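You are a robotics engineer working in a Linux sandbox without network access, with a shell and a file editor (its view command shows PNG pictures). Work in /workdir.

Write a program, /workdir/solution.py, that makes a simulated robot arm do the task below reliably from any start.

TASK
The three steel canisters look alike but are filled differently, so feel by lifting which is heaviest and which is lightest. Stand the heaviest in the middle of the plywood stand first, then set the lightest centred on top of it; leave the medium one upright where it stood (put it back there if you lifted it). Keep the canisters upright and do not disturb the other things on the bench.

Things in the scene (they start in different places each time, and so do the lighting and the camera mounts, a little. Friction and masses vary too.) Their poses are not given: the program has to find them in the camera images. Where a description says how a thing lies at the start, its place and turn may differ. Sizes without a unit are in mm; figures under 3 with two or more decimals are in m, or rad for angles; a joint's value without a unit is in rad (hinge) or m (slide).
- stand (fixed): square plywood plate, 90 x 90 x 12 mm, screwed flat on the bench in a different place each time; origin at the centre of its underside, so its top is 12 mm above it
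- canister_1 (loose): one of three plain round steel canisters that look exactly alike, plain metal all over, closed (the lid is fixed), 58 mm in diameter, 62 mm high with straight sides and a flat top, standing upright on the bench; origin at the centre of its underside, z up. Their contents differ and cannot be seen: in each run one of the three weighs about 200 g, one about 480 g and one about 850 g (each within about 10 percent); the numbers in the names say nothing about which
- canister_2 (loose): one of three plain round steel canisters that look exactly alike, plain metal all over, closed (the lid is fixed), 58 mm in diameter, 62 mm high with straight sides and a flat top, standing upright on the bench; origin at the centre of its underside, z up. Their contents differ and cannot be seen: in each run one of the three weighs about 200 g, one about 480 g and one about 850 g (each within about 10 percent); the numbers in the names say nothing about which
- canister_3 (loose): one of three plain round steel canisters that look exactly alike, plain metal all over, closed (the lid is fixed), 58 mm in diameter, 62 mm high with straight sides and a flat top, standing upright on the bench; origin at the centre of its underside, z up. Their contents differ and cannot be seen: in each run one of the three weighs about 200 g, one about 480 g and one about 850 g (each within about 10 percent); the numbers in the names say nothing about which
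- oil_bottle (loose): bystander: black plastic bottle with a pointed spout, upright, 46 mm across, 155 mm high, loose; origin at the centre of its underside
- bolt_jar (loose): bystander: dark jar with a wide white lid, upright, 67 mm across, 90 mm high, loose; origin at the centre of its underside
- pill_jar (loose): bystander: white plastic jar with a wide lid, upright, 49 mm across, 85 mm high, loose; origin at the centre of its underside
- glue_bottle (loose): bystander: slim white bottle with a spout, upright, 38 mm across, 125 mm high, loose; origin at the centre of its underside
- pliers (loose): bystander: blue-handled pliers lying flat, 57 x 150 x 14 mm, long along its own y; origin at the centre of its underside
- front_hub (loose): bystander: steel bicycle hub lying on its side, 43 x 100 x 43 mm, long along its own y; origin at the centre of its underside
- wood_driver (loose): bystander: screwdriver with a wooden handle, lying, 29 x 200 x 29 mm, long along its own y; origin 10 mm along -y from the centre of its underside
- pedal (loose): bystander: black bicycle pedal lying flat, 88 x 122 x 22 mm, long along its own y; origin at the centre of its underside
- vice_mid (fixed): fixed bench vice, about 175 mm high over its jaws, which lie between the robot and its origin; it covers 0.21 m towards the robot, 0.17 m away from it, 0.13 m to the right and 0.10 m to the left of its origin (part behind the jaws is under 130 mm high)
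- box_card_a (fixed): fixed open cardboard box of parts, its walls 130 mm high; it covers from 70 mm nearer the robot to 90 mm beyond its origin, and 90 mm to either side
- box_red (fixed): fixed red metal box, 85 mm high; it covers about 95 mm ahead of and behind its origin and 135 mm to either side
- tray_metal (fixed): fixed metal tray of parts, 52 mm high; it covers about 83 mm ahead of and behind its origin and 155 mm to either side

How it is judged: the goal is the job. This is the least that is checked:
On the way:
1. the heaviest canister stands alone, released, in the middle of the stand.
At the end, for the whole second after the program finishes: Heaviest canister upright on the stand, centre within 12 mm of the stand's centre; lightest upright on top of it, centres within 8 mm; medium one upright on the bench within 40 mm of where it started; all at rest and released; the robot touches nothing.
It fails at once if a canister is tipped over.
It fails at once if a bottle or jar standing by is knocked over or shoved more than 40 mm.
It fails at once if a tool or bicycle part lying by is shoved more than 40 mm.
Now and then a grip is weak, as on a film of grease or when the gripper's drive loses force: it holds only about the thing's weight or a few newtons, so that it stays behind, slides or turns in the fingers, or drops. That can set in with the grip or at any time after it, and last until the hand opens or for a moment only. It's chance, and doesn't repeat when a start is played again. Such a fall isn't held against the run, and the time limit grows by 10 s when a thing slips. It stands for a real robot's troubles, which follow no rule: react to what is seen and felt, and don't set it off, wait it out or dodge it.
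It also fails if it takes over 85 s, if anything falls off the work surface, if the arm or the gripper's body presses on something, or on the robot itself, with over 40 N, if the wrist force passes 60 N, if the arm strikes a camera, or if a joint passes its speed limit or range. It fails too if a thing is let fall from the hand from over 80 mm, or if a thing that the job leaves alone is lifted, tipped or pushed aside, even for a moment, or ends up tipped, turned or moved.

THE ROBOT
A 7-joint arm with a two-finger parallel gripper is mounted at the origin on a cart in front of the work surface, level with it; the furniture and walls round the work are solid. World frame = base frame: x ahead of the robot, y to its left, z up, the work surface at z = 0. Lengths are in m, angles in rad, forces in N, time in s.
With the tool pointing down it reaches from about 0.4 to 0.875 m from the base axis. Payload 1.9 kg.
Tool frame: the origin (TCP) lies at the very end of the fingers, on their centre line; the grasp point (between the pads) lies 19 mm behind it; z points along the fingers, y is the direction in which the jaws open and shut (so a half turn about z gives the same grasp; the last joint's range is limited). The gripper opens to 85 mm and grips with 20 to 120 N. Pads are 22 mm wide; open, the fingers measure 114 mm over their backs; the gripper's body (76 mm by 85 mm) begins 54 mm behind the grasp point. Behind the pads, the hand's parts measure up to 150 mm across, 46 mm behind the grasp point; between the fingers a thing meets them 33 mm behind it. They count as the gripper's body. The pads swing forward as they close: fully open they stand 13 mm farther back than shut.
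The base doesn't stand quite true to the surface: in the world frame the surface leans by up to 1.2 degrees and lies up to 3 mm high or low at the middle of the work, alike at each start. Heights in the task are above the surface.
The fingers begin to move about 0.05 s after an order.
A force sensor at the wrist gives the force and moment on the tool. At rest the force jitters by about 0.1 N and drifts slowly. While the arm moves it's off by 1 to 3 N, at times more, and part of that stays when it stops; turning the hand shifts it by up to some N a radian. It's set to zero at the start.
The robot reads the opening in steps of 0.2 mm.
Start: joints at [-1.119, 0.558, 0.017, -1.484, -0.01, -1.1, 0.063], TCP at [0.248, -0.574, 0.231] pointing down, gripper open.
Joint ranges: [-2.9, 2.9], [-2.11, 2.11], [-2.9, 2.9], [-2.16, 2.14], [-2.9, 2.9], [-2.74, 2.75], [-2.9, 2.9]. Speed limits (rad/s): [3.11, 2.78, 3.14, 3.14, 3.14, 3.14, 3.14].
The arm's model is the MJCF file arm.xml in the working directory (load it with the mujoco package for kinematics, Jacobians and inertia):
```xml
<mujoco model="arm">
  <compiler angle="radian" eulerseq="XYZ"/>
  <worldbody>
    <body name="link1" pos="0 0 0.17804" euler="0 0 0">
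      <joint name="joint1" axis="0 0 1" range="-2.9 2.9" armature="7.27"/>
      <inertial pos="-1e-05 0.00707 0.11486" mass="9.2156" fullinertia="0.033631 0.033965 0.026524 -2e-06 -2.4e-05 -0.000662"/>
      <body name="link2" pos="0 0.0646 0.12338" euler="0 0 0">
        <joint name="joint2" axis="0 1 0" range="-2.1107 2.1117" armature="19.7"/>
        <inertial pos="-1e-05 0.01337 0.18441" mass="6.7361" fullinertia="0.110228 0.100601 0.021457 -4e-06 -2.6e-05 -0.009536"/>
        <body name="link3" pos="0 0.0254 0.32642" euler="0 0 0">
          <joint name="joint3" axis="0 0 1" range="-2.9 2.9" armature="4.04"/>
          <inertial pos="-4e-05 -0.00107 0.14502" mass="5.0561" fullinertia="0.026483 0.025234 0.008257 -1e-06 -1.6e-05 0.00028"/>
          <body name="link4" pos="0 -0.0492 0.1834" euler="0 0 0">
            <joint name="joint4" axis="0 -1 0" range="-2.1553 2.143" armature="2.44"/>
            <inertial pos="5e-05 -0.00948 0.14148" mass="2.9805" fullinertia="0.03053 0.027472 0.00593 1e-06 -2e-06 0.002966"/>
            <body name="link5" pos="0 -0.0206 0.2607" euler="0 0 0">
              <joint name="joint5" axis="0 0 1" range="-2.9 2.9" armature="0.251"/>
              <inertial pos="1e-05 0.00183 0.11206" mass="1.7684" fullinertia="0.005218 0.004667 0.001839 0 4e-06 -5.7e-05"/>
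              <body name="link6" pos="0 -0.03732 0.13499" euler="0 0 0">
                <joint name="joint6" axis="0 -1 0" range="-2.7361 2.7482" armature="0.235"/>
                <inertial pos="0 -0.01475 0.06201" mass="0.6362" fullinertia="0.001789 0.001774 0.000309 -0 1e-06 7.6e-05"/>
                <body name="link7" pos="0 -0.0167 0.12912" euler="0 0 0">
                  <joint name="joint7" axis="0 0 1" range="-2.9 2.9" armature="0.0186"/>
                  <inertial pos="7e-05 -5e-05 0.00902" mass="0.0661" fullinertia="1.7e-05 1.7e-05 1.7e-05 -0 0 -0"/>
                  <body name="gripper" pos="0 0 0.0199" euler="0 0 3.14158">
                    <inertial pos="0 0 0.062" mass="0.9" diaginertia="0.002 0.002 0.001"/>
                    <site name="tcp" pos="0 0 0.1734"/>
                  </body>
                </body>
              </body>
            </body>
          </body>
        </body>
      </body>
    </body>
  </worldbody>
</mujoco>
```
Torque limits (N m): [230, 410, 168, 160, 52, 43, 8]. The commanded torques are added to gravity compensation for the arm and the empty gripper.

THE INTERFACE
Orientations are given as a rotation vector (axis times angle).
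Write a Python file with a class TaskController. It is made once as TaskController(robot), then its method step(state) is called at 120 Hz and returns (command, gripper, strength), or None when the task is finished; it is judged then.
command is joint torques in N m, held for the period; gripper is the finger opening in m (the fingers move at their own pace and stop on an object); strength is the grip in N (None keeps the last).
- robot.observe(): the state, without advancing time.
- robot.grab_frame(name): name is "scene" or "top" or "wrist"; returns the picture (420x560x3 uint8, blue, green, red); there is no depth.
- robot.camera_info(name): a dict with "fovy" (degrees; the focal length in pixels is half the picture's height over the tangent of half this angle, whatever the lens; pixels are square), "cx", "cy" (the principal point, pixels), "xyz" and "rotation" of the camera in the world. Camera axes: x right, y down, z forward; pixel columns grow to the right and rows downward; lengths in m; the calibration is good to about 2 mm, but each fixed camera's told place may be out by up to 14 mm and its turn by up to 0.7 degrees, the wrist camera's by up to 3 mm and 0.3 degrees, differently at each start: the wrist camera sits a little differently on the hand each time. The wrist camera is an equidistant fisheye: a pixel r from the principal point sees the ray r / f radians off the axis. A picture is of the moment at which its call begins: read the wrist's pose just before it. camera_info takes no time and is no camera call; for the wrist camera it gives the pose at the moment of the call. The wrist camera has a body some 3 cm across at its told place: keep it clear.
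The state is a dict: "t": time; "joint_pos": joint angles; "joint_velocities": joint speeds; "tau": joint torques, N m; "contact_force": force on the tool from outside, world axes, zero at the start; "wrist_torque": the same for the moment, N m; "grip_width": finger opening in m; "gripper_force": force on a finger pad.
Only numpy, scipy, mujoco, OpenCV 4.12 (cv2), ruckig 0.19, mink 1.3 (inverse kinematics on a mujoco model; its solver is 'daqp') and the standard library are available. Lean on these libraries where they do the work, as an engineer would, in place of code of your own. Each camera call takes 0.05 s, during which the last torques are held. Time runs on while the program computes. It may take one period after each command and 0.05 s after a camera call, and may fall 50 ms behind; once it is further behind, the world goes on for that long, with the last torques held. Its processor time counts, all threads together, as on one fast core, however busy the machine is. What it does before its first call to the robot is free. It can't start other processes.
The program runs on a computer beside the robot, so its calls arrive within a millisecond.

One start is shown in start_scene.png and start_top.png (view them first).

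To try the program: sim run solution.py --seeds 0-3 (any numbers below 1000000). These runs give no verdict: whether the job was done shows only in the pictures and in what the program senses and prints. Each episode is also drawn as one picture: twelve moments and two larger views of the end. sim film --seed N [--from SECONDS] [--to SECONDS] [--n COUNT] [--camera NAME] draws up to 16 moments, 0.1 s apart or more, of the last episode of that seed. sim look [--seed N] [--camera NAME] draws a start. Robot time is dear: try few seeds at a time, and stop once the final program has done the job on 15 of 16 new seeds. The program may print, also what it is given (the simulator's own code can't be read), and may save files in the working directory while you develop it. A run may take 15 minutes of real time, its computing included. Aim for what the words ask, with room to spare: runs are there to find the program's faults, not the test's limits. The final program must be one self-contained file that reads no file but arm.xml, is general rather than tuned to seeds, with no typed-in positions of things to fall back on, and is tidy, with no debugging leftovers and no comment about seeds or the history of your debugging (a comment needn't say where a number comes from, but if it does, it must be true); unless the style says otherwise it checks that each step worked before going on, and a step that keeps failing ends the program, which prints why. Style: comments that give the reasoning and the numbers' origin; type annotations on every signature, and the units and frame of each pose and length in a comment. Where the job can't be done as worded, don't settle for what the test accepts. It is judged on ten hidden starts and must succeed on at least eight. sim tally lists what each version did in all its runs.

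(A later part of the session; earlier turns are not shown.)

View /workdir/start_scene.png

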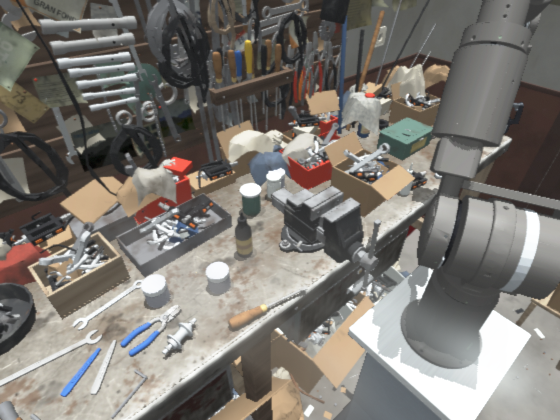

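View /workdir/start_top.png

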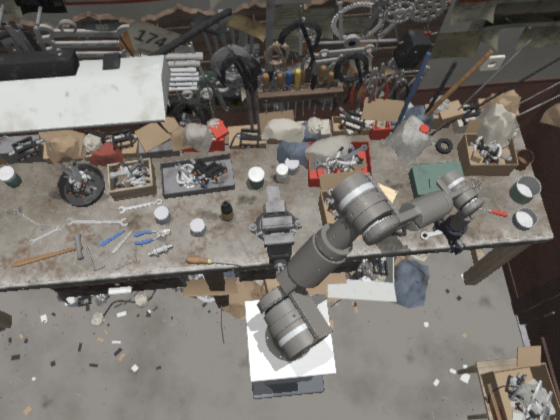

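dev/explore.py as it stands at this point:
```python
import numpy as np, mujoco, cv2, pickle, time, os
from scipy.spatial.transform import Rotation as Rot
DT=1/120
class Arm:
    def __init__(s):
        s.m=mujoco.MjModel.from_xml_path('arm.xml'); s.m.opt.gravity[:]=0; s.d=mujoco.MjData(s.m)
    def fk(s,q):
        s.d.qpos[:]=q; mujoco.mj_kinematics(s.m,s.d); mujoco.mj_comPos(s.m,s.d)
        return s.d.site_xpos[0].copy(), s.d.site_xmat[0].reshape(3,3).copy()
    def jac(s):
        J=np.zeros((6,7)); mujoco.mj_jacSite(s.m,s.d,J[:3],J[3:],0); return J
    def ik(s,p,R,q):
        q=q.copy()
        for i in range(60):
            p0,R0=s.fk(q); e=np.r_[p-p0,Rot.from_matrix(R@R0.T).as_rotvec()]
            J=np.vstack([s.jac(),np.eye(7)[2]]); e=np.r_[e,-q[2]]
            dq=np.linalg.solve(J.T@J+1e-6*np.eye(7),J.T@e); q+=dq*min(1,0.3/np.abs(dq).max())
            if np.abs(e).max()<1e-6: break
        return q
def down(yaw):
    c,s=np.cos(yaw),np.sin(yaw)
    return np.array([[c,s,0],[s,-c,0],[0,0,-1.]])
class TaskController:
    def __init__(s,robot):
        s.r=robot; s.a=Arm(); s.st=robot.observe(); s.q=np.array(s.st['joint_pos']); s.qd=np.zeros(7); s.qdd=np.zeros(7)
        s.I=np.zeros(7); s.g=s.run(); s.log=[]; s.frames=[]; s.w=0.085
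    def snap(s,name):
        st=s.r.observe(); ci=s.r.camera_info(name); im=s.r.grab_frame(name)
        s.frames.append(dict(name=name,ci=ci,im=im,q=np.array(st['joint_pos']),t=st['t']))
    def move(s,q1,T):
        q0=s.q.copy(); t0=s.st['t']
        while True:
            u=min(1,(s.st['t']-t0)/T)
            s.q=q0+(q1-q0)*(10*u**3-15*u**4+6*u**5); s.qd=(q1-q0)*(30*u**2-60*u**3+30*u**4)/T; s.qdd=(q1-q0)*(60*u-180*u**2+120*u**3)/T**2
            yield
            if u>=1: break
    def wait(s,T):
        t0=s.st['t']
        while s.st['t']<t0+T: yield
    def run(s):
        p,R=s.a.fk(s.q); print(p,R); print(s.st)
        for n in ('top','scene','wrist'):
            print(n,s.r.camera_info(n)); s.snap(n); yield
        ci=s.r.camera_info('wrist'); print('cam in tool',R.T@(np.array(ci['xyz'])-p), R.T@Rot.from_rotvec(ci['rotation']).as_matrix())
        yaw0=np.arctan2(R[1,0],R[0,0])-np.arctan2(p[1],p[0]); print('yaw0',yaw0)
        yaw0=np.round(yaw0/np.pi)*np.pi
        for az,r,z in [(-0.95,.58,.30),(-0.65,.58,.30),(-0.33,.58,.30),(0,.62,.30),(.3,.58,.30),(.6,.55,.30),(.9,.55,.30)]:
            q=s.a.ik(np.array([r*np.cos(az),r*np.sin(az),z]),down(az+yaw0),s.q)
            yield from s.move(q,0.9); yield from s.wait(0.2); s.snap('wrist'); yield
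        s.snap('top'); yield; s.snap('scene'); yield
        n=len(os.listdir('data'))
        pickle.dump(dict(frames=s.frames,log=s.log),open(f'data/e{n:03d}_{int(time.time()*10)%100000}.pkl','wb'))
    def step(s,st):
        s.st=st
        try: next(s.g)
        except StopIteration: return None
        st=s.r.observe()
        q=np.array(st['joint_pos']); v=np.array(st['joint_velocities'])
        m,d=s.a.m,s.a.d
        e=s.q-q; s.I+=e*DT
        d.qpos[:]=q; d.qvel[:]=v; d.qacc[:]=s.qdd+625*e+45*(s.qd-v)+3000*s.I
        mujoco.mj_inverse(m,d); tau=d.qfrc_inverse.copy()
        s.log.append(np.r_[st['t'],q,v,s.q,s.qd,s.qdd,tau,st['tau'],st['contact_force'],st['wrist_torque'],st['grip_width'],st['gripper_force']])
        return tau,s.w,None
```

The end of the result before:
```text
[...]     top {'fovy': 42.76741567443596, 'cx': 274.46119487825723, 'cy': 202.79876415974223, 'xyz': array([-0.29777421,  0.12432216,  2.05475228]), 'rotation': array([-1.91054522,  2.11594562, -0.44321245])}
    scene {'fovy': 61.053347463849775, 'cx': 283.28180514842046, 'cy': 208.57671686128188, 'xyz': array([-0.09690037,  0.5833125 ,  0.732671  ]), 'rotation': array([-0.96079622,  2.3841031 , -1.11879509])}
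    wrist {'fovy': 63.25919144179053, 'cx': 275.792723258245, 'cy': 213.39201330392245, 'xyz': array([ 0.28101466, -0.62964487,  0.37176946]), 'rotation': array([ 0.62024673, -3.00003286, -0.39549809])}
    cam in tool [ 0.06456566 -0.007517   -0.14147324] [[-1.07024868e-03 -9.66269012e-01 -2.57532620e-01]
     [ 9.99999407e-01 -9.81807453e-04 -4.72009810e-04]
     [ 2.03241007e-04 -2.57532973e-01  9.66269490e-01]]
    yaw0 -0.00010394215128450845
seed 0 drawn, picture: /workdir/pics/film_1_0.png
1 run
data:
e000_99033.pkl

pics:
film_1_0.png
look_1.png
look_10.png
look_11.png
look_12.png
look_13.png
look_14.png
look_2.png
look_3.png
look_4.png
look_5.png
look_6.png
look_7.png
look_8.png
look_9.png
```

```bash
cd /workdir; cat > dev/v.py <<'EOF'
import pickle,glob,cv2,numpy as np
D=pickle.load(open(sorted(glob.glob('data/e*.pkl'))[-1],'rb'))
ims=[f['im'] for f in D['frames']]
cv2.imwrite('m.png',np.vstack([np.hstack(ims[i:i+3]) for i in range(0,12,3)]))
L=np.array(D['log']); np.set_printoptions(precision=2,suppress=True,linewidth=200)
for l in L[::12][:50]: print(round(l[0],3),(l[15:22]-l[1:8])*1000,l[36:43],l[50:53])
EOF
python3 dev/v.py; python3 -c "import matplotlib"
```

View /workdir/m.png

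```text
0.05 [-0.01  0.    0.01  0.   -0.01 -0.01  0.01] [ 0.14  1.13  0.43  0.08  0.    0.02 -0.  ] [0.01 0.   0.01]
0.25 [ 1.   -0.61 -0.04 -0.14  0.06 -0.52 -0.01] [ 27.92 -40.72   1.22  -0.96   0.34  -0.55  -0.  ] [-0.71 -0.44 -0.41]
0.35 [ 2.08 -1.22 -0.88 -1.69  0.57 -5.39 -0.23] [ 33.19 -48.32  -3.5   -7.57   0.63  -2.7   -0.01] [-1.    0.51 -0.15]
0.45 [ 1.89 -0.97 -2.83 -5.05  1.75 -6.65 -0.72] [ 31.59 -45.09 -12.   -16.65   0.97  -2.47  -0.02] [-0.08 -0.61  0.21]
0.55 [ 1.35 -0.65 -2.72 -4.43  3.54 -3.92 -1.46] [ 25.86 -36.04 -10.97 -15.18   1.54  -2.28  -0.03] [-0.54 -0.1  -1.2 ]
0.65 [ 0.77 -0.4  -1.71 -2.51  5.63 -1.86 -2.35] [ 18.02 -28.61 -11.33 -14.83   2.21  -2.15  -0.05] [-0.36  0.97  0.11]
0.75 [ 0.39 -0.11 -0.87 -1.05  7.61 -0.69 -3.17] [ 10.33 -14.11 -10.94 -14.16   3.11  -1.96  -0.08] [-0.97 -0.03  0.81]
0.85 [-0.01 -0.01 -0.43 -0.28  9.13 -0.02 -3.81] [  4.36  -5.16 -11.44 -14.21   3.95  -1.86  -0.1 ] [0.24 0.07 0.5 ]
0.95 [-0.39  0.1  -0.04  0.11  9.97  0.4  -4.15] [  2.08  -2.14 -10.59 -13.78   4.83  -1.8   -0.12] [-0.38  0.07  0.23]
1.05 [-0.59  0.1   0.08  0.26  7.39  0.45 -4.24] [  9.67 -14.67 -10.39 -14.01   4.28  -1.96  -0.15] [-0.3   0.32 -0.13]
1.15 [-0.55  0.16  0.14  0.27  1.98  0.45 -4.25] [ 11.77 -20.28 -10.61 -13.98   4.19  -1.98  -0.18] [-0.39  0.06 -0.33]
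1.25 [-0.55  0.16  0.14  0.26  0.07  0.45 -4.24] [ 11.66 -22.54 -10.66 -13.26   4.2   -1.88  -0.2 ] [-0.5   0.05 -0.23]
1.4 [-0.24  0.16  0.18  0.27 -0.2   0.45 -4.25] [ 24.89 -18.44  -8.18 -12.88   4.42  -1.8   -0.23] [-1.01 -0.19 -0.22]
1.5 [ 0.34  0.14  0.21  0.27 -0.19  0.45 -4.24] [ 36.39 -18.24  -6.88 -13.11   4.61  -1.76  -0.26] [-1.49 -0.14 -0.2 ]
1.6 [ 0.56  0.14  0.2   0.26 -0.2   0.45 -4.24] [ 38.08 -18.47  -6.72 -12.05   4.61  -1.75  -0.28] [-1.51  0.1  -0.13]
1.7 [ 0.76  0.14  0.17  0.26 -0.21  0.45 -4.24] [ 32.61 -15.73  -6.86 -12.62   4.52  -1.73  -0.31] [-1.19 -0.53 -0.22]
1.8 [ 0.66  0.15  0.13  0.26 -0.22  0.44 -4.24] [ 21.79 -16.86  -7.75 -12.46   4.38  -1.71  -0.33] [-1.29  0.11 -0.35]
1.9 [ 0.43  0.16  0.09  0.26 -0.24  0.45 -4.24] [ 11.3  -14.58  -8.73 -11.7    4.2   -1.64  -0.35] [-0.08  0.16 -0.07]
2.0 [ 0.04  0.17  0.06  0.27 -0.25  0.44 -4.24] [  1.2  -11.13  -9.91 -11.76   4.03  -1.61  -0.38] [-0.49  0.52  0.01]
2.1 [-0.35  0.18  0.05  0.26 -0.25  0.45 -4.24] [ -1.82 -11.07  -9.74 -11.33   3.95  -1.53  -0.4 ] [-0.7   0.81  0.13]
2.2 [-0.63  0.17  0.1   0.26 -0.24  0.45 -4.24] [  5.4   -8.61  -8.94 -11.39   4.04  -1.46  -0.43] [-1.13  0.52 -0.14]
2.3 [-0.67  0.16  0.13  0.27 -0.23  0.45 -4.24] [ 14.02 -11.93  -7.98 -10.67   4.13  -1.42  -0.46] [-1.42  0.27 -0.28]
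2.4 [-0.65  0.17  0.14  0.27 -0.23  0.45 -4.24] [ 12.69  -6.09  -7.86 -10.73   4.1   -1.37  -0.48] [-1.42  0.26 -0.16]
2.55 [-0.64  0.16  0.14  0.27 -0.22  0.45 -4.24] [ 15.73 -10.45  -6.82 -10.2    4.14  -1.33  -0.5 ] [-1.38  0.01 -0.4 ]
2.65 [ 0.14  0.16  0.21  0.27 -0.2   0.45 -4.24] [ 35.22  -8.09  -4.7  -10.44   4.4   -1.26  -0.53] [-1.58 -0.91 -0.24]
2.75 [ 0.56  0.15  0.22  0.26 -0.19  0.45 -4.24] [ 40.16  -6.36  -3.91 -10.43   4.46  -1.23  -0.56] [-1.75 -0.57 -0.67]
2.85 [ 0.8   0.14  0.2   0.26 -0.19  0.44 -4.24] [37.62 -6.3  -4.22 -9.88  4.39 -1.22 -0.58] [-1.55 -1.75  0.34]
2.95 [ 0.78  0.14  0.16  0.26 -0.21  0.45 -4.24] [27.17 -4.46 -5.32 -9.85  4.24 -1.17 -0.61] [-1.09 -0.57  0.38]
3.05 [ 0.56  0.16  0.11  0.26 -0.24  0.44 -4.24] [14.58 -3.5  -6.36 -9.44  4.02 -1.17 -0.63] [-1.17 -0.78  0.53]
3.15 [ 0.17  0.17  0.06  0.26 -0.26  0.45 -4.24] [ 4.27 -0.11 -7.54 -9.27  3.86 -1.07 -0.65] [-0.87  0.8  -0.59]
3.25 [-0.23  0.18  0.05  0.27 -0.26  0.45 -4.24] [-2.89 -0.54 -8.82 -8.58  3.7  -1.04 -0.68] [-1.14  0.58  0.26]
3.35 [-0.62  0.18  0.08  0.27 -0.25  0.45 -4.24] [ 0.68  3.48 -7.53 -8.7   3.78 -0.97 -0.7 ] [-1.63  0.15  0.12]
3.45 [-0.69  0.17  0.15  0.27 -0.22  0.45  0.44] [14.11  2.14 -5.75 -8.37  3.92 -0.91 -0.57] [-2.12 -0.64 -0.04]
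3.55 [-0.71  0.17  0.14  0.26 -0.22  0.45  6.3 ] [11.81  3.65 -5.8  -8.52  3.92 -0.87 -0.55] [-1.96 -0.36  0.03]
3.65 [-0.71  0.17  0.14  0.27 -0.22  0.45  6.49] [10.21  5.08 -5.87 -7.9   3.84 -0.77 -0.53] [-2.13 -0.19 -0.02]
3.8 [-0.02  0.64  0.21  1.08 -0.19  0.14  6.47] [32.08 30.3  -2.27 -0.37  4.09 -0.78 -0.49] [-2.27 -1.34  0.21]
3.9 [ 0.49  1.16  0.22  7.1  -0.19 -2.3   6.26] [38.64 32.95 -1.21 20.13  3.96 -1.11 -0.46] [-2.59 -1.86 -1.07]
4.0 [ 0.82  0.93  0.21  8.65 -0.19 -7.54  5.81] [39.16 33.43 -1.21 18.72  4.04 -2.43 -0.43] [-2.9  -1.08 -0.41]
4.1 [ 0.85  0.6   0.17  5.74 -0.21 -6.74  5.13] [32.16 26.95 -1.54 16.57  3.96 -2.21 -0.41] [-1.71 -1.81 -0.1 ]
4.2 [ 0.59  0.34  0.11  3.05 -0.23 -3.79  4.35] [19.34 19.56 -2.86 15.08  3.73 -2.14 -0.39] [-1.11 -1.31  0.67]
4.3 [ 0.2   0.18  0.07  1.28 -0.24 -1.63  3.62] [ 7.1  14.99 -4.38 13.67  3.58 -2.08 -0.37] [-1.55 -0.29  0.27]
4.4 [-0.14  0.03  0.05  0.24 -0.25 -0.45  3.08] [-1.82 14.38 -5.69 12.9   3.39 -2.05 -0.36] [-2.59  0.57 -0.09]
4.5 [-0.54 -0.1   0.05 -0.41 -0.25  0.24  2.79] [-3.42 10.23 -5.64 12.13  3.32 -1.99 -0.34] [-1.95  0.22 -0.11]
4.6 [-0.69 -0.07  0.11 -0.66 -0.23  0.48  2.72] [11.01 19.99 -3.51 13.35  3.56 -1.99 -0.33] [-2.14 -0.43 -0.1 ]
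4.7 [-0.73 -0.07  0.13 -0.66 -0.22  0.5   2.72] [13.33 22.26 -3.03 13.23  3.59 -1.97 -0.31] [-2.47 -0.79 -0.02]
4.8 [-0.73 -0.07  0.13 -0.66 -0.22  0.5   2.72] [11.51 22.3  -3.56 12.55  3.49 -1.94 -0.29] [-2.24 -0.81 -0.2 ]
4.95 [-0.32 -0.26  0.19 -0.95 -0.2   0.61  2.73] [26.69  3.22 -1.84  8.46  3.73 -1.88 -0.28] [-2.28 -1.66 -0.2 ]
5.05 [ 0.27 -2.36  0.2  -5.56 -0.19  2.36  2.88] [ 37.52 -44.63  -0.67 -12.14   4.01  -1.69  -0.26] [-2.21 -2.48 -0.74]
5.15 [  0.53  -2.46   0.21 -11.25  -0.18   7.14   3.28] [ 38.49 -39.75   0.32 -20.43   4.15  -0.29  -0.23] [-2.98 -2.59 -0.62]
5.25 [ 0.67 -1.44  0.16 -8.65 -0.2  14.77  3.91] [ 31.29 -28.47  -0.77 -17.97   3.97   2.29  -0.2 ] [-2.07 -3.19  0.46]
Traceback (most recent call last):
  File "<string>", line 1, in <module>
    import matplotlib
ModuleNotFoundError: No module named 'matplotlib'
```

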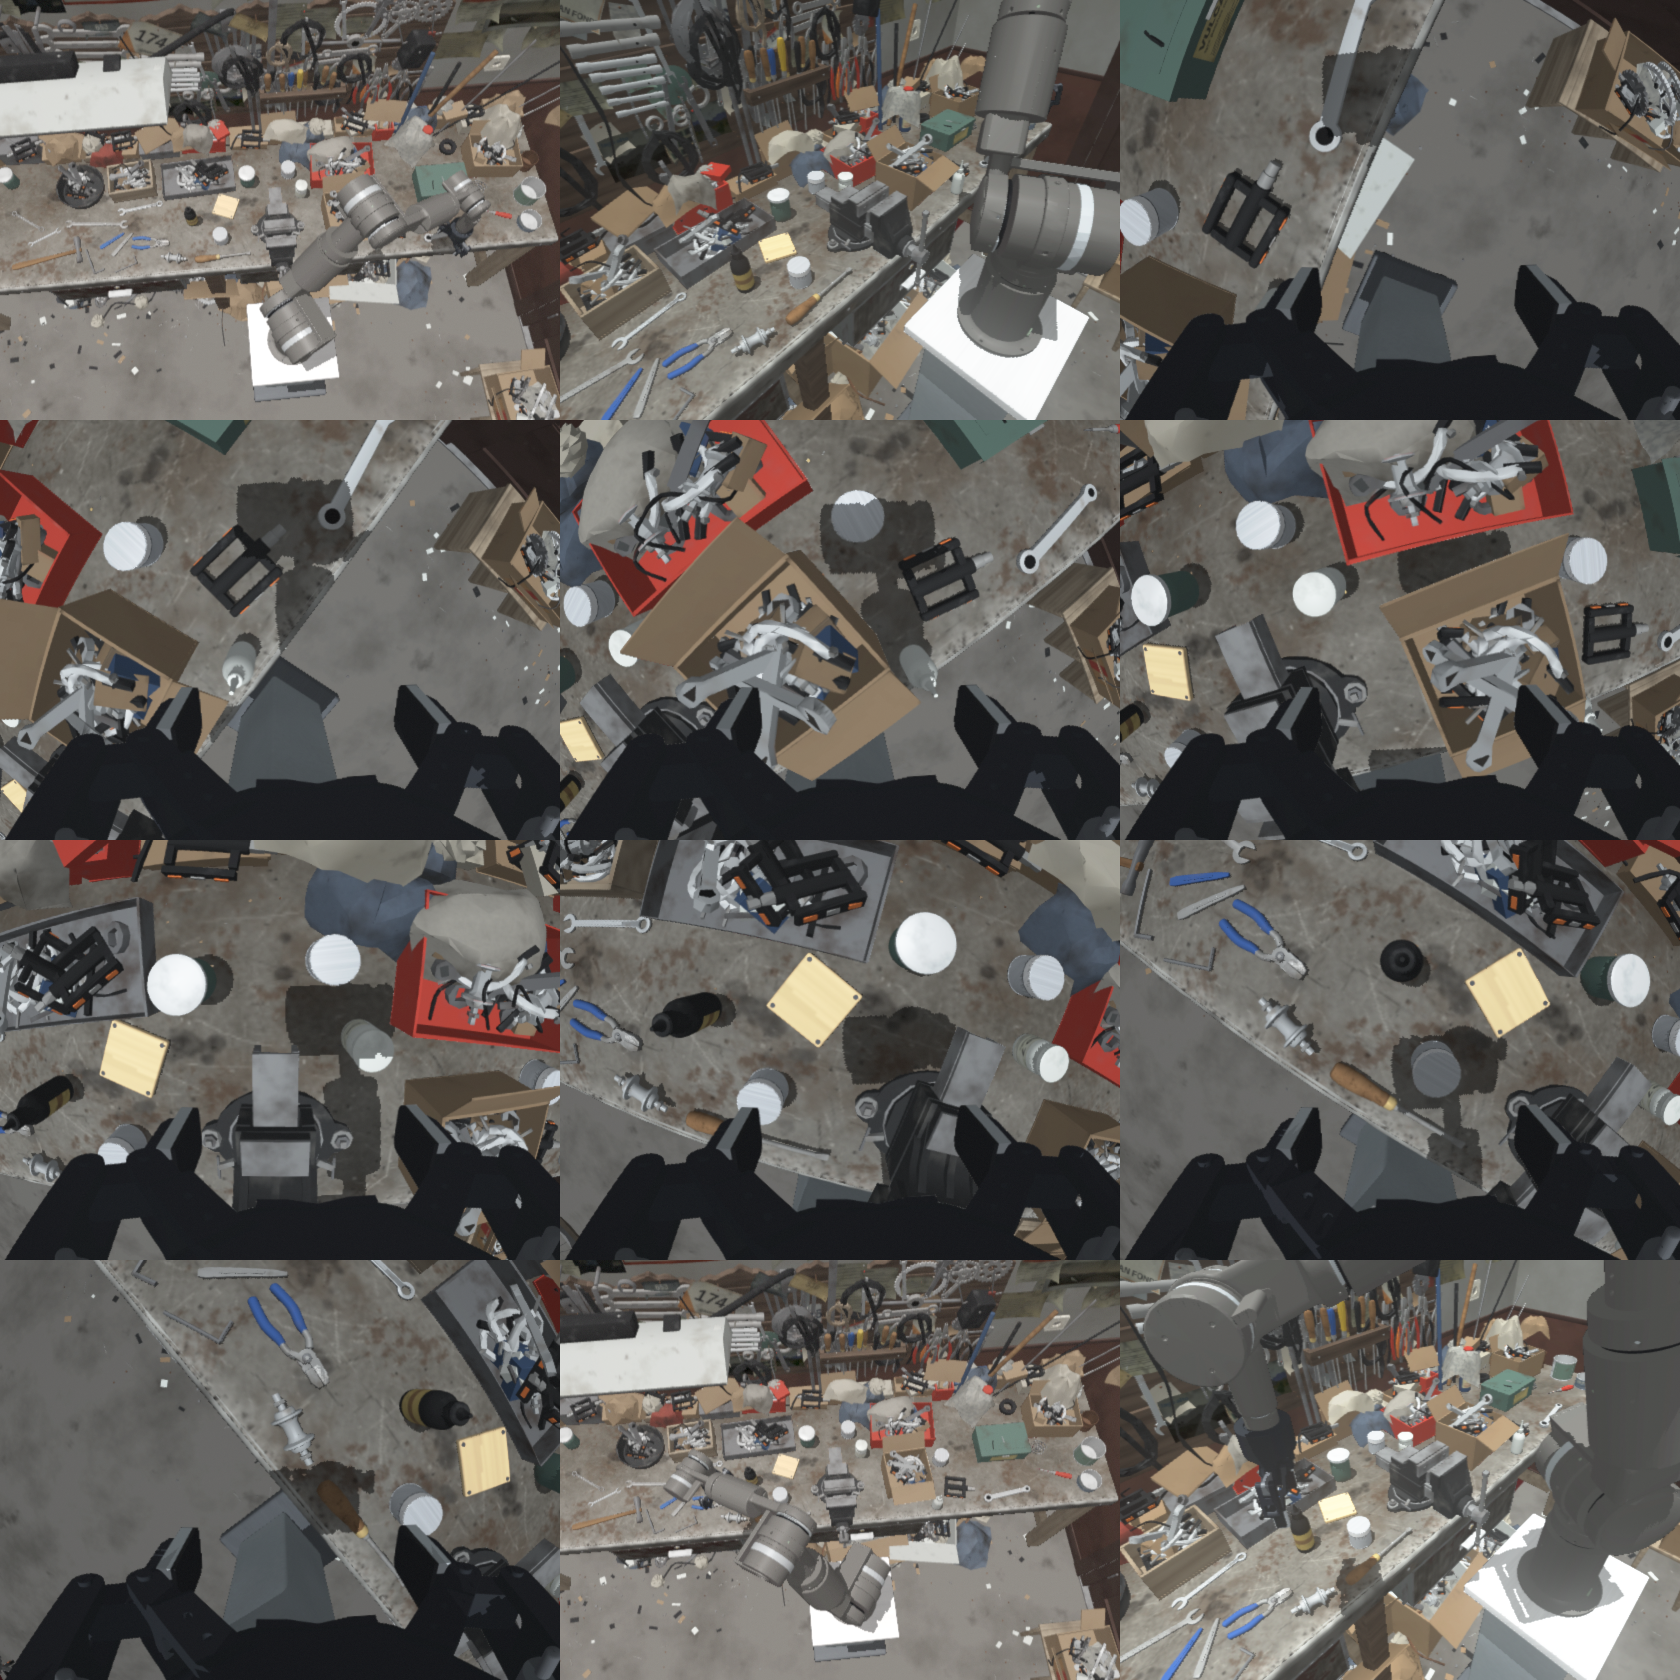

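```bash
cd /workdir; cat > dev/fr.py <<'EOF'
import pickle,glob,cv2,numpy as np,mujoco,sys
from scipy.spatial.transform import Rotation as Rot
D=pickle.load(open(sorted(glob.glob('data/e*.pkl'))[-1],'rb'))
L=np.array(D['log']); np.set_printoptions(precision=3,suppress=True,linewidth=200)
m=mujoco.MjModel.from_xml_path('arm.xml'); m.opt.gravity[:]=0; d=mujoco.MjData(m)
t=L[:,0];v=L[:,8:15]; 
for lag in (0,1,2):
  X=[];V=[]
  for i in range(3,len(L)-3):
    if t[i+3]-t[i-3]>6.5/120: continue
    d.qpos[:]=L[i,1:8]; d.qvel[:]=v[i]; d.qacc[:]=(v[i+2]-v[i-2])/(t[i+2]-t[i-2]); mujoco.mj_inverse(m,d)
    X.append(L[i-2-lag:i+2-lag,36:43].mean(0)-d.qfrc_inverse); V.append(v[i-2:i+3].mean(0))
  X=np.array(X);V=np.array(V)
  for j in range(7):
    k=np.abs(V[:,j])>0.015
    if k.sum()<10: continue
    A=np.c_[np.sign(V[k,j]),V[k,j]]; c=np.linalg.lstsq(A,X[k,j],rcond=None)[0]; print(lag,j,k.sum(),c,np.std(X[k,j]-A@c),(V[k,j]>0).mean())
print('noise q',np.std(np.diff(L[128:150,1:8],axis=0),axis=0)*1000/1.41,'v',L[128:150,8:15].std(0))
def ray(ci,u,v):
    f=210/np.tan(np.radians(ci['fovy'])/2); return Rot.from_rotvec(ci['rotation']).as_matrix()@np.array([(u-ci['cx'])/f,(v-ci['cy'])/f,1])
ci=D['frames'][0]['ci']
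for n,u,v,z in [('can',220,235,.062),('can',288,167,.062),('left',154,221,.062),('stand',226,206,.012),('r',385,190,.062),('front',200,250,.062),('edge',200,275,0),('vice',276,210,.1)]:
    r=ray(ci,u,v); p=ci['xyz']+r*(z-ci['xyz'][2])/r[2]; print(n,p,np.hypot(*p[:2]),np.arctan2(p[1],p[0]))
EOF
python3 dev/fr.py
```

```text
0 0 688 [14.184 14.048] 0.5568937620417483 1.0
0 1 349 [21.43  25.057] 1.4020069973569624 0.2521489971346705
0 2 55 [10.54   6.913] 0.3015995148538949 0.0
0 3 312 [13.865  9.734] 0.19916108664795287 0.26282051282051283
0 4 26 [ 4.359 -0.109] 0.11074676122603645 1.0
0 5 274 [1.989 0.876] 0.02258071569860421 0.4744525547445255
0 6 42 [0.577 0.139] 0.017160613291214842 0.5476190476190477
1 0 688 [13.122 17.403] 0.6875031218323003 1.0
1 1 349 [20.985 31.125] 1.569048710941783 0.2521489971346705
1 2 55 [10.679  3.58 ] 0.3300883534173355 0.0
1 3 312 [13.771 10.751] 0.27551452692979717 0.26282051282051283
1 4 26 [4.345 1.105] 0.13829493016212271 1.0
1 5 274 [1.987 0.96 ] 0.024326774627171997 0.4744525547445255
1 6 42 [0.575 0.285] 0.02187237800086397 0.5476190476190477
2 0 688 [12.026 20.811] 0.9301667451095961 1.0
2 1 349 [20.478 37.543] 1.6806410219531713 0.2521489971346705
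2 2 55 [10.733  2.422] 0.3142066752829949 0.0
2 3 312 [13.632 11.985] 0.5001969553334896 0.26282051282051283
2 4 26 [4.28  3.383] 0.15931477024313384 1.0
2 5 274 [1.981 1.081] 0.03790646149689621 0.4744525547445255
2 6 42 [0.567 0.509] 0.024642795203738237 0.5476190476190477
noise q [0.124 0.003 0.005 0.003 0.028 0.003 0.003] v [0.023 0.001 0.002 0.001 0.005 0.001 0.001]
can [0.422 0.236 0.062] 0.4836493131606043 0.5086722116947374
can [ 0.693 -0.065  0.062] 0.6959703623097184 -0.0930267821942838
left [0.507 0.492 0.062] 0.7063649823013881 0.7699464281725111
stand [0.564 0.206 0.012] 0.6006110991118901 0.34922905283033007
r [ 0.55  -0.448  0.062] 0.7089866844362123 -0.6832517059275134
front [0.369 0.317 0.062] 0.4859603377413963 0.7098803042184434
edge [0.286 0.328 0.   ] 0.43545972953630013 0.8527369549719803
vice [0.491 0.008 0.1  ] 0.49084455806943594 0.015518115204349293
```

```bash
cd /workdir; python3 - <<'EOF'
s=open('dev/explore.py').read()
a=s.index("    def run(s):"); b=s.index("    def step(s,st):")
s=s[:a]+'''    def sweep(s,az0,az1,r,psi,T,n):
        q0=s.a.ik(np.array([r*np.cos(az0),r*np.sin(az0),.30]),down(az0+psi),s.q)
        yield from s.move(q0,1.0)
        q1=q0.copy(); q1[0]+=az1-az0
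        marks=list(np.linspace(q0[0],q1[0],n)); sg=np.sign(az1-az0)
        for _ in s.move(q1,T):
            if marks and sg*(s.q[0]-marks[0])>=-1e-3:
                marks.pop(0); s.pending=True
            yield
        yield from s.wait(.2)
    def run(s):
        s.pending=False
        yield from s.sweep(-0.95,0.95,.60,0,4.0,14)
        yield from s.sweep(0.95,-0.95,.62,np.pi/2,4.0,14)
        n=len(os.listdir('data'))
        pickle.dump(dict(frames=s.frames,log=s.log),open(f'data/e{n:03d}_{int(time.time()*10)%100000}.pkl','wb'))
    def step(s,st):
        if getattr(s,'pending',False):
            s.pending=False; s.snap('wrist'); st=s.r.observe()
        s.st=st
        try: next(s.g)
        except StopIteration: return None
        q=np.array(st['joint_pos']); v=np.array(st['joint_velocities'])
        m,d=s.a.m,s.a.d
        W=np.array([30,30,35,35,45,45,45.])
        e=s.q-q; s.I=(s.I+e*DT*W**2*6)
        d.qpos[:]=q; d.qvel[:]=v; d.qacc[:]=s.qdd+W**2*e+1.6*W*(s.qd-v)
        mujoco.mj_inverse(m,d); tau=d.qfrc_inverse.copy()
        F=np.array([14.2,21.4,10.5,13.9,4.3,2.0,0.58]); B=np.array([14,25,7,10,1,.9,.14])
        tau+=0.9*F*np.tanh((s.qd+5*e)/0.01)+B*s.qd
        s.log.append(np.r_[st['t'],q,v,s.q,s.qd,s.qdd,tau,st['tau'],st['contact_force'],st['wrist_torque'],st['grip_width'],st['gripper_force']])
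        return tau,s.w,None
'''
open('dev/explore2.py','w').write(s)
EOF
sim run dev/explore2.py --seeds 3; sim run dev/explore2.py --seeds 10; ls data
cat > dev/v.py <<'EOF'
import pickle,glob,cv2,numpy as np
D=pickle.load(open(sorted(glob.glob('data/e*.pkl'))[-1],'rb'))
ims=[cv2.resize(f['im'],None,fx=.7,fy=.7,interpolation=cv2.INTER_AREA) for f in D['frames']]; print(len(ims))
ims+=[ims[0]*0]*5
cv2.imwrite('m.png',np.vstack([np.hstack(ims[i:i+5]) for i in range(0,30,5)]))
L=np.array(D['log']); np.set_printoptions(precision=2,suppress=True,linewidth=200)
for l in L[::14][:70]: print(round(l[0],3),(l[15:22]-l[1:8])*1000,l[36:43],l[50:53])
EOF
python3 dev/v.py
```

View /workdir/m.png

```text
seed 3: ran (11.73 s)
  peaks (forces smoothed over 0.04 s; joint_speed as a share of its limit): {'wrist_N': 0.87, 'joint_speed': 0.92}
seed 3 drawn, picture: /workdir/pics/film_2_3.png
1 run
seed 10: ran (11.73 s)
  peaks (forces smoothed over 0.04 s; joint_speed as a share of its limit): {'wrist_N': 0.85, 'joint_speed': 0.92}
seed 10 drawn, picture: /workdir/pics/film_3_10.png
1 run
e000_99033.pkl
e001_758.pkl
e002_1285.pkl
28
0.0 [0. 0. 0. 0. 0. 0. 0.] [-0.83  1.09 -0.26 -0.03 -0.01  0.02  0.  ] [0. 0. 0.]
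0.117 [ 0.3  -0.28 -0.2   0.37  0.15 -0.65 -0.08] [ 25.29 -36.43  -7.56  13.5    1.68  -2.1   -0.13] [-0.42  0.15 -0.32]
0.233 [ 0.2  -0.08 -0.39  0.48  0.9  -0.35 -0.54] [ 29.9  -36.36  -8.98  14.44   4.35  -2.3   -0.4 ] [-0.78 -0.48 -0.89]
0.35 [ 0.1  -0.06 -0.29  0.38  2.27 -0.31 -1.45] [ 27.25 -32.44 -10.03  14.62   4.82  -2.29  -0.56] [-1.75 -1.42  0.41]
0.467 [ 0.11 -0.07 -0.24  0.36  0.8  -0.36 -2.71] [ 23.27 -31.75 -10.21  14.76   4.34  -2.32  -0.64] [ 0.51 -0.17 -0.22]
0.583 [ 0.07 -0.03 -0.23  0.35  0.82 -0.32 -4.04] [ 14.53 -20.04 -11.42  13.97   4.21  -2.07  -0.69] [-0.39 -0.24  0.27]
0.7 [ 0.08 -0.03 -0.27  0.35  0.92 -0.35 -1.77] [  7.22  -9.71 -10.66  13.21   4.13  -2.    -0.55] [ 1.09  0.29 -0.21]
0.817 [ 0.15 -0.07 -0.33  0.42  1.34 -0.32 -2.31] [  4.64  -6.78 -10.94  13.4    4.16  -1.82  -0.58] [-0.16  0.38 -0.16]
0.933 [ 0.24 -0.09 -0.7   0.89  1.79 -0.4  -2.58] [  8.54 -12.52  -8.61  11.13   3.95  -1.77  -0.55] [0.02 0.38 0.11]
1.1 [ 0.58 -0.27 -0.73  0.96  1.82 -0.63 -2.59] [19.2  -9.04 -6.43  9.02  3.88 -0.88 -0.55] [ 0.11 -0.29 -0.27]
1.217 [ 0.26 -0.27 -0.72  0.97  1.82 -0.63 -2.59] [16.56 -9.01 -6.91  9.38  3.74 -0.88 -0.55] [ 0.23  0.03 -0.43]
1.333 [ 0.2  -0.27 -0.7   0.97  1.83 -0.63 -2.59] [ 18.77 -10.41  -6.34   9.06   3.88  -0.95  -0.55] [-0.51 -0.6   0.13]
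1.45 [ 0.17 -0.27 -0.7   0.97  1.83 -0.63 -2.6 ] [20.42 -9.62 -5.95  9.5   3.88 -0.83 -0.55] [-0.48 -0.77  0.05]
1.567 [ 0.17 -0.28 -0.7   0.97  1.84 -0.63 -2.59] [23.91 -8.03 -5.99  9.7   3.89 -0.88 -0.55] [-0.32 -0.7  -0.41]
1.683 [ 0.19 -0.28 -0.7   0.97  1.83 -0.63 -2.59] [ 23.13 -11.59  -6.72   9.42   3.85  -0.85  -0.55] [-0.63 -0.76  0.36]
1.8 [ 0.15 -0.29 -0.69  0.96  1.84 -0.63 -2.6 ] [25.35 -8.88 -6.02  9.5   3.89 -0.86 -0.55] [-0.24 -0.4   0.59]
1.967 [ 0.43 -0.28 -0.68  0.97  1.84 -0.63 -2.59] [ 29.15 -11.41  -6.01   9.54   3.88  -0.93  -0.55] [-0.81  0.18 -0.06]
2.083 [ 0.14 -0.29 -0.7   0.96  1.84 -0.63 -2.6 ] [27.28 -8.72 -6.09  8.96  3.94 -0.93 -0.55] [ 0.19 -0.   -0.72]
2.25 [ 0.63 -0.29 -0.69  0.96  1.84 -0.63 -2.59] [ 32.78 -11.46  -5.7    8.98   3.95  -0.92  -0.55] [ 0.34 -0.91 -0.01]
2.367 [ 0.19 -0.29 -0.69  0.96  1.84 -0.64 -2.59] [ 28.17 -10.32  -5.86   9.28   3.9   -0.92  -0.55] [-0.08 -1.78 -0.29]
2.533 [ 0.16 -0.3  -0.7   0.96  1.84 -0.64 -2.6 ] [ 28.22 -10.91  -6.71   8.99   3.88  -0.98  -0.55] [ 0.21 -1.9   1.06]
2.7 [ 0.   -0.29 -0.7   0.96  1.83 -0.64 -2.59] [ 29.42 -12.55  -6.64   8.83   3.84  -1.01  -0.55] [ 0.64 -1.06 -0.2 ]
2.867 [-0.04 -0.29 -0.72  0.96  1.82 -0.64 -2.59] [ 27.6  -11.88  -7.34   8.56   3.79  -1.02  -0.55] [ 0.96 -0.86  0.46]
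3.033 [ 0.18 -0.29 -0.71  0.96  1.83 -0.64 -2.6 ] [ 25.94 -16.81  -7.03   9.35   3.76  -1.02  -0.55] [ 1.24 -0.95  0.  ]
3.2 [ 0.14 -0.28 -0.73  0.96  1.83 -0.64 -2.59] [ 24.7  -13.03  -7.57   8.72   3.73  -1.01  -0.55] [ 0.55 -1.52 -0.31]
3.367 [ 0.17 -0.27 -0.72  0.96  1.83 -0.64 -2.6 ] [23.04 -8.67 -8.01  8.98  3.76 -1.   -0.55] [ 1.57 -0.98 -0.96]
3.533 [ 0.02 -0.27 -0.73  0.96  1.83 -0.63 -2.6 ] [20.96 -8.94 -7.03  8.97  3.74 -0.92 -0.55] [ 0.59 -0.45 -0.61]
3.7 [-0.15 -0.26 -0.76  0.97  1.8  -0.64 -2.59] [17.77 -9.17 -8.38  8.97  3.69 -0.96 -0.55] [-0.32 -0.06  1.34]
3.817 [ 0.19 -0.26 -0.75  0.96  1.82 -0.64 -2.59] [ 17.93 -10.46  -7.81   8.9    3.7   -0.93  -0.55] [ 0.94 -1.38  1.03]
3.983 [ 0.14 -0.25 -0.74  0.96  1.82 -0.63 -2.59] [15.46 -9.64 -7.85  9.28  3.69 -0.94 -0.55] [ 1.25  0.1  -0.35]
4.1 [ 0.15 -0.25 -0.74  0.97  1.82 -0.63 -2.6 ] [11.97 -7.96 -8.44  9.44  3.64 -0.92 -0.55] [ 1.07  0.61 -0.57]
4.267 [ 0.2  -0.24 -0.74  0.97  1.81 -0.63 -2.6 ] [12.37 -7.34 -8.52  9.19  3.62 -0.92 -0.55] [ 0.66  0.15 -0.03]
4.383 [ 0.18 -0.24 -0.73  0.97  1.82 -0.64 -2.6 ] [11.96 -5.75 -7.75  9.12  3.74 -0.88 -0.55] [ 0.67 -0.97 -0.25]
4.5 [ 0.18 -0.24 -0.73  0.97  1.82 -0.62 -2.59] [10.73 -8.16 -7.51  9.22  3.71 -0.84 -0.55] [-0.08 -0.99 -0.04]
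4.617 [ 0.2  -0.24 -0.73  0.98  1.82 -0.63 -2.59] [10.2  -8.74 -7.51  9.31  3.68 -0.93 -0.55] [ 0.86 -0.98 -0.3 ]
4.733 [ 0.17 -0.24 -0.74  0.97  1.82 -0.63 -2.59] [ 10.98 -10.43  -7.36   9.25   3.71  -0.85  -0.55] [ 0.6  -0.94 -0.32]
4.85 [ 0.19 -0.25 -0.72  0.97  1.82 -0.63 -2.59] [11.27 -9.   -7.78  9.55  3.71 -0.89 -0.55] [ 0.9  -0.82  0.13]
5.017 [ 0.49 -0.24 -0.71  0.97  1.83 -0.63 -2.6 ] [ 6.68 -9.73 -6.37  9.69  3.85 -0.85 -0.55] [ 0.76 -0.64 -0.21]
5.133 [ 0.49 -0.24 -0.71  0.97  1.82 -0.63 -2.59] [ 7.2  -8.4  -6.93  9.41  3.75 -0.8  -0.55] [ 0.72 -0.79 -0.27]
5.25 [ 0.48 -0.23 -0.71  0.99  1.82 -0.64 -2.87] [ 8.18 -5.6  -6.08 12.04  3.84 -1.02 -0.69] [ 0.59 -0.94 -0.19]
5.367 [ 0.43  0.38 -0.71  0.66  1.82 -1.19 -2.16] [ 3.61 31.57 -6.51 13.85  3.81 -2.26 -0.94] [ 1.3  -0.43 -0.2 ]
5.483 [ 0.25  0.11 -0.71  0.44  1.81 -0.4  -3.94] [-0.74 29.84 -6.67 15.4   3.76 -1.95 -1.22] [ 0.83 -0.87 -0.25]
5.6 [-0.04  0.12 -0.71  0.42  1.82 -0.32 -5.79] [-5.57 26.01 -7.   15.13  3.79 -2.04 -1.37] [ 0.88 -0.31  0.24]
5.717 [-0.42  0.12 -0.72  0.41  1.83 -0.29 -6.9 ] [-11.43  24.96  -7.15  14.54   3.74  -2.    -1.36] [ 1.16 -0.68  0.02]
5.833 [-0.81  0.1  -0.72  0.38  1.82 -0.32 -6.48] [-17.09  22.38  -8.07  13.94   3.63  -2.07  -1.16] [ 1.55 -0.98 -0.16]
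5.95 [-0.77  0.12 -0.71  0.4   1.83 -0.31 -5.22] [-12.7   18.44  -7.5   13.41   3.74  -2.05  -0.88] [ 1.42 -0.05 -0.2 ]
6.067 [-0.8   0.1  -0.72  0.45  1.83 -0.5  -3.27] [-13.91  18.49  -8.12  13.56   3.67  -1.97  -0.6 ] [ 0.79  0.21 -0.11]
6.183 [-0.86  0.38 -0.72  0.75  1.83 -0.99 -1.61] [-12.28  13.85  -7.54   8.76   3.76  -1.44  -0.52] [ 0.85 -0.23  0.18]
6.35 [-0.55  0.39 -0.72  0.78  1.82 -0.99 -1.46] [-15.37   7.3   -7.98   6.98   3.76  -1.36  -0.38] [ 1.1   0.13 -0.26]
6.467 [-0.11  0.39 -0.73  0.78  1.82 -0.99 -1.46] [-18.09  11.99  -7.18   7.22   3.81  -1.34  -0.38] [0.66 0.28 0.32]
6.583 [-0.06  0.39 -0.74  0.78  1.82 -0.99 -1.46] [-19.12  11.35  -7.81   7.11   3.68  -1.3   -0.38] [ 0.62  0.57 -0.35]
6.7 [-0.06  0.39 -0.74  0.78  1.82 -0.99 -1.46] [-21.02  12.12  -7.27   7.33   3.71  -1.36  -0.38] [1.24 0.02 0.21]
6.817 [-0.06  0.39 -0.74  0.79  1.81 -1.   -1.46] [-22.75   9.64  -7.89   7.82   3.65  -1.34  -0.38] [0.79 0.4  0.05]
6.933 [-0.02  0.39 -0.73  0.78  1.81 -1.   -1.47] [-23.89  12.28  -7.92   6.77   3.7   -1.35  -0.38] [ 1.01 -0.31  0.37]
7.05 [-0.09  0.38 -0.75  0.79  1.81 -1.   -1.46] [-26.71  10.48  -8.26   7.02   3.69  -1.4   -0.38] [1.44 0.82 0.07]
7.217 [-0.36  0.38 -0.74  0.78  1.82 -0.99 -1.46] [-28.66  11.6   -7.49   6.68   3.76  -1.36  -0.38] [ 1.07 -0.5  -0.62]
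7.333 [-0.06  0.37 -0.74  0.78  1.81 -1.   -1.46] [-26.96  12.05  -8.32   6.66   3.69  -1.38  -0.38] [1.11 0.24 0.69]
7.5 [ 0.07  0.36 -0.74  0.77  1.82 -1.   -1.46] [-28.06   9.61  -8.74   6.41   3.71  -1.4   -0.38] [1.11 0.77 0.7 ]
7.617 [-0.09  0.36 -0.75  0.78  1.82 -1.   -1.46] [-28.14   8.42  -8.21   6.52   3.74  -1.5   -0.38] [1.26 0.04 0.47]
7.783 [-0.06  0.36 -0.74  0.77  1.82 -1.   -1.47] [-28.24   9.3   -8.35   6.76   3.72  -1.49  -0.39] [1.51 0.2  0.7 ]
7.95 [-0.03  0.35 -0.73  0.78  1.83 -1.   -1.47] [-27.61   9.18  -7.23   6.5    3.74  -1.44  -0.38] [ 0.81 -1.14  0.27]
8.117 [-0.03  0.35 -0.73  0.77  1.83 -1.01 -1.46] [-27.91   9.78  -6.34   6.65   3.79  -1.46  -0.38] [1.1  1.04 0.29]
8.283 [-0.08  0.35 -0.73  0.76  1.82 -1.   -1.46] [-26.38   8.03  -6.71   6.51   3.83  -1.48  -0.39] [ 1.01 -0.35  0.65]
8.45 [-0.05  0.34 -0.72  0.77  1.83 -1.01 -1.46] [-23.86  10.35  -6.98   6.95   3.86  -1.44  -0.38] [ 1.37 -0.96 -0.6 ]
8.617 [-0.07  0.34 -0.72  0.77  1.83 -1.   -1.46] [-21.67  10.42  -6.52   6.88   3.87  -1.48  -0.38] [ 0.64 -0.78  1.1 ]
8.783 [-0.07  0.34 -0.72  0.77  1.83 -1.01 -1.47] [-20.88   8.76  -7.16   6.65   3.85  -1.47  -0.38] [ 1.32 -1.18 -1.33]
8.95 [-0.18  0.34 -0.7   0.77  1.84 -1.01 -1.46] [-17.52   7.85  -6.24   6.98   3.93  -1.43  -0.38] [-0.21 -1.22 -0.95]
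9.117 [-0.29  0.34 -0.7   0.78  1.83 -1.   -1.46] [-21.59   9.79  -7.24   7.23   3.71  -1.37  -0.38] [ 1.14 -1.26  0.24]
9.233 [-0.12  0.35 -0.69  0.77  1.84 -1.   -1.46] [-14.8   11.92  -5.99   6.66   3.93  -1.43  -0.38] [ 0.81 -1.9   0.16]
9.4 [-0.05  0.35 -0.69  0.78  1.84 -1.   -1.46] [-13.16  10.75  -6.49   6.8    3.88  -1.33  -0.38] [ 0.1  -1.52  0.23]
```

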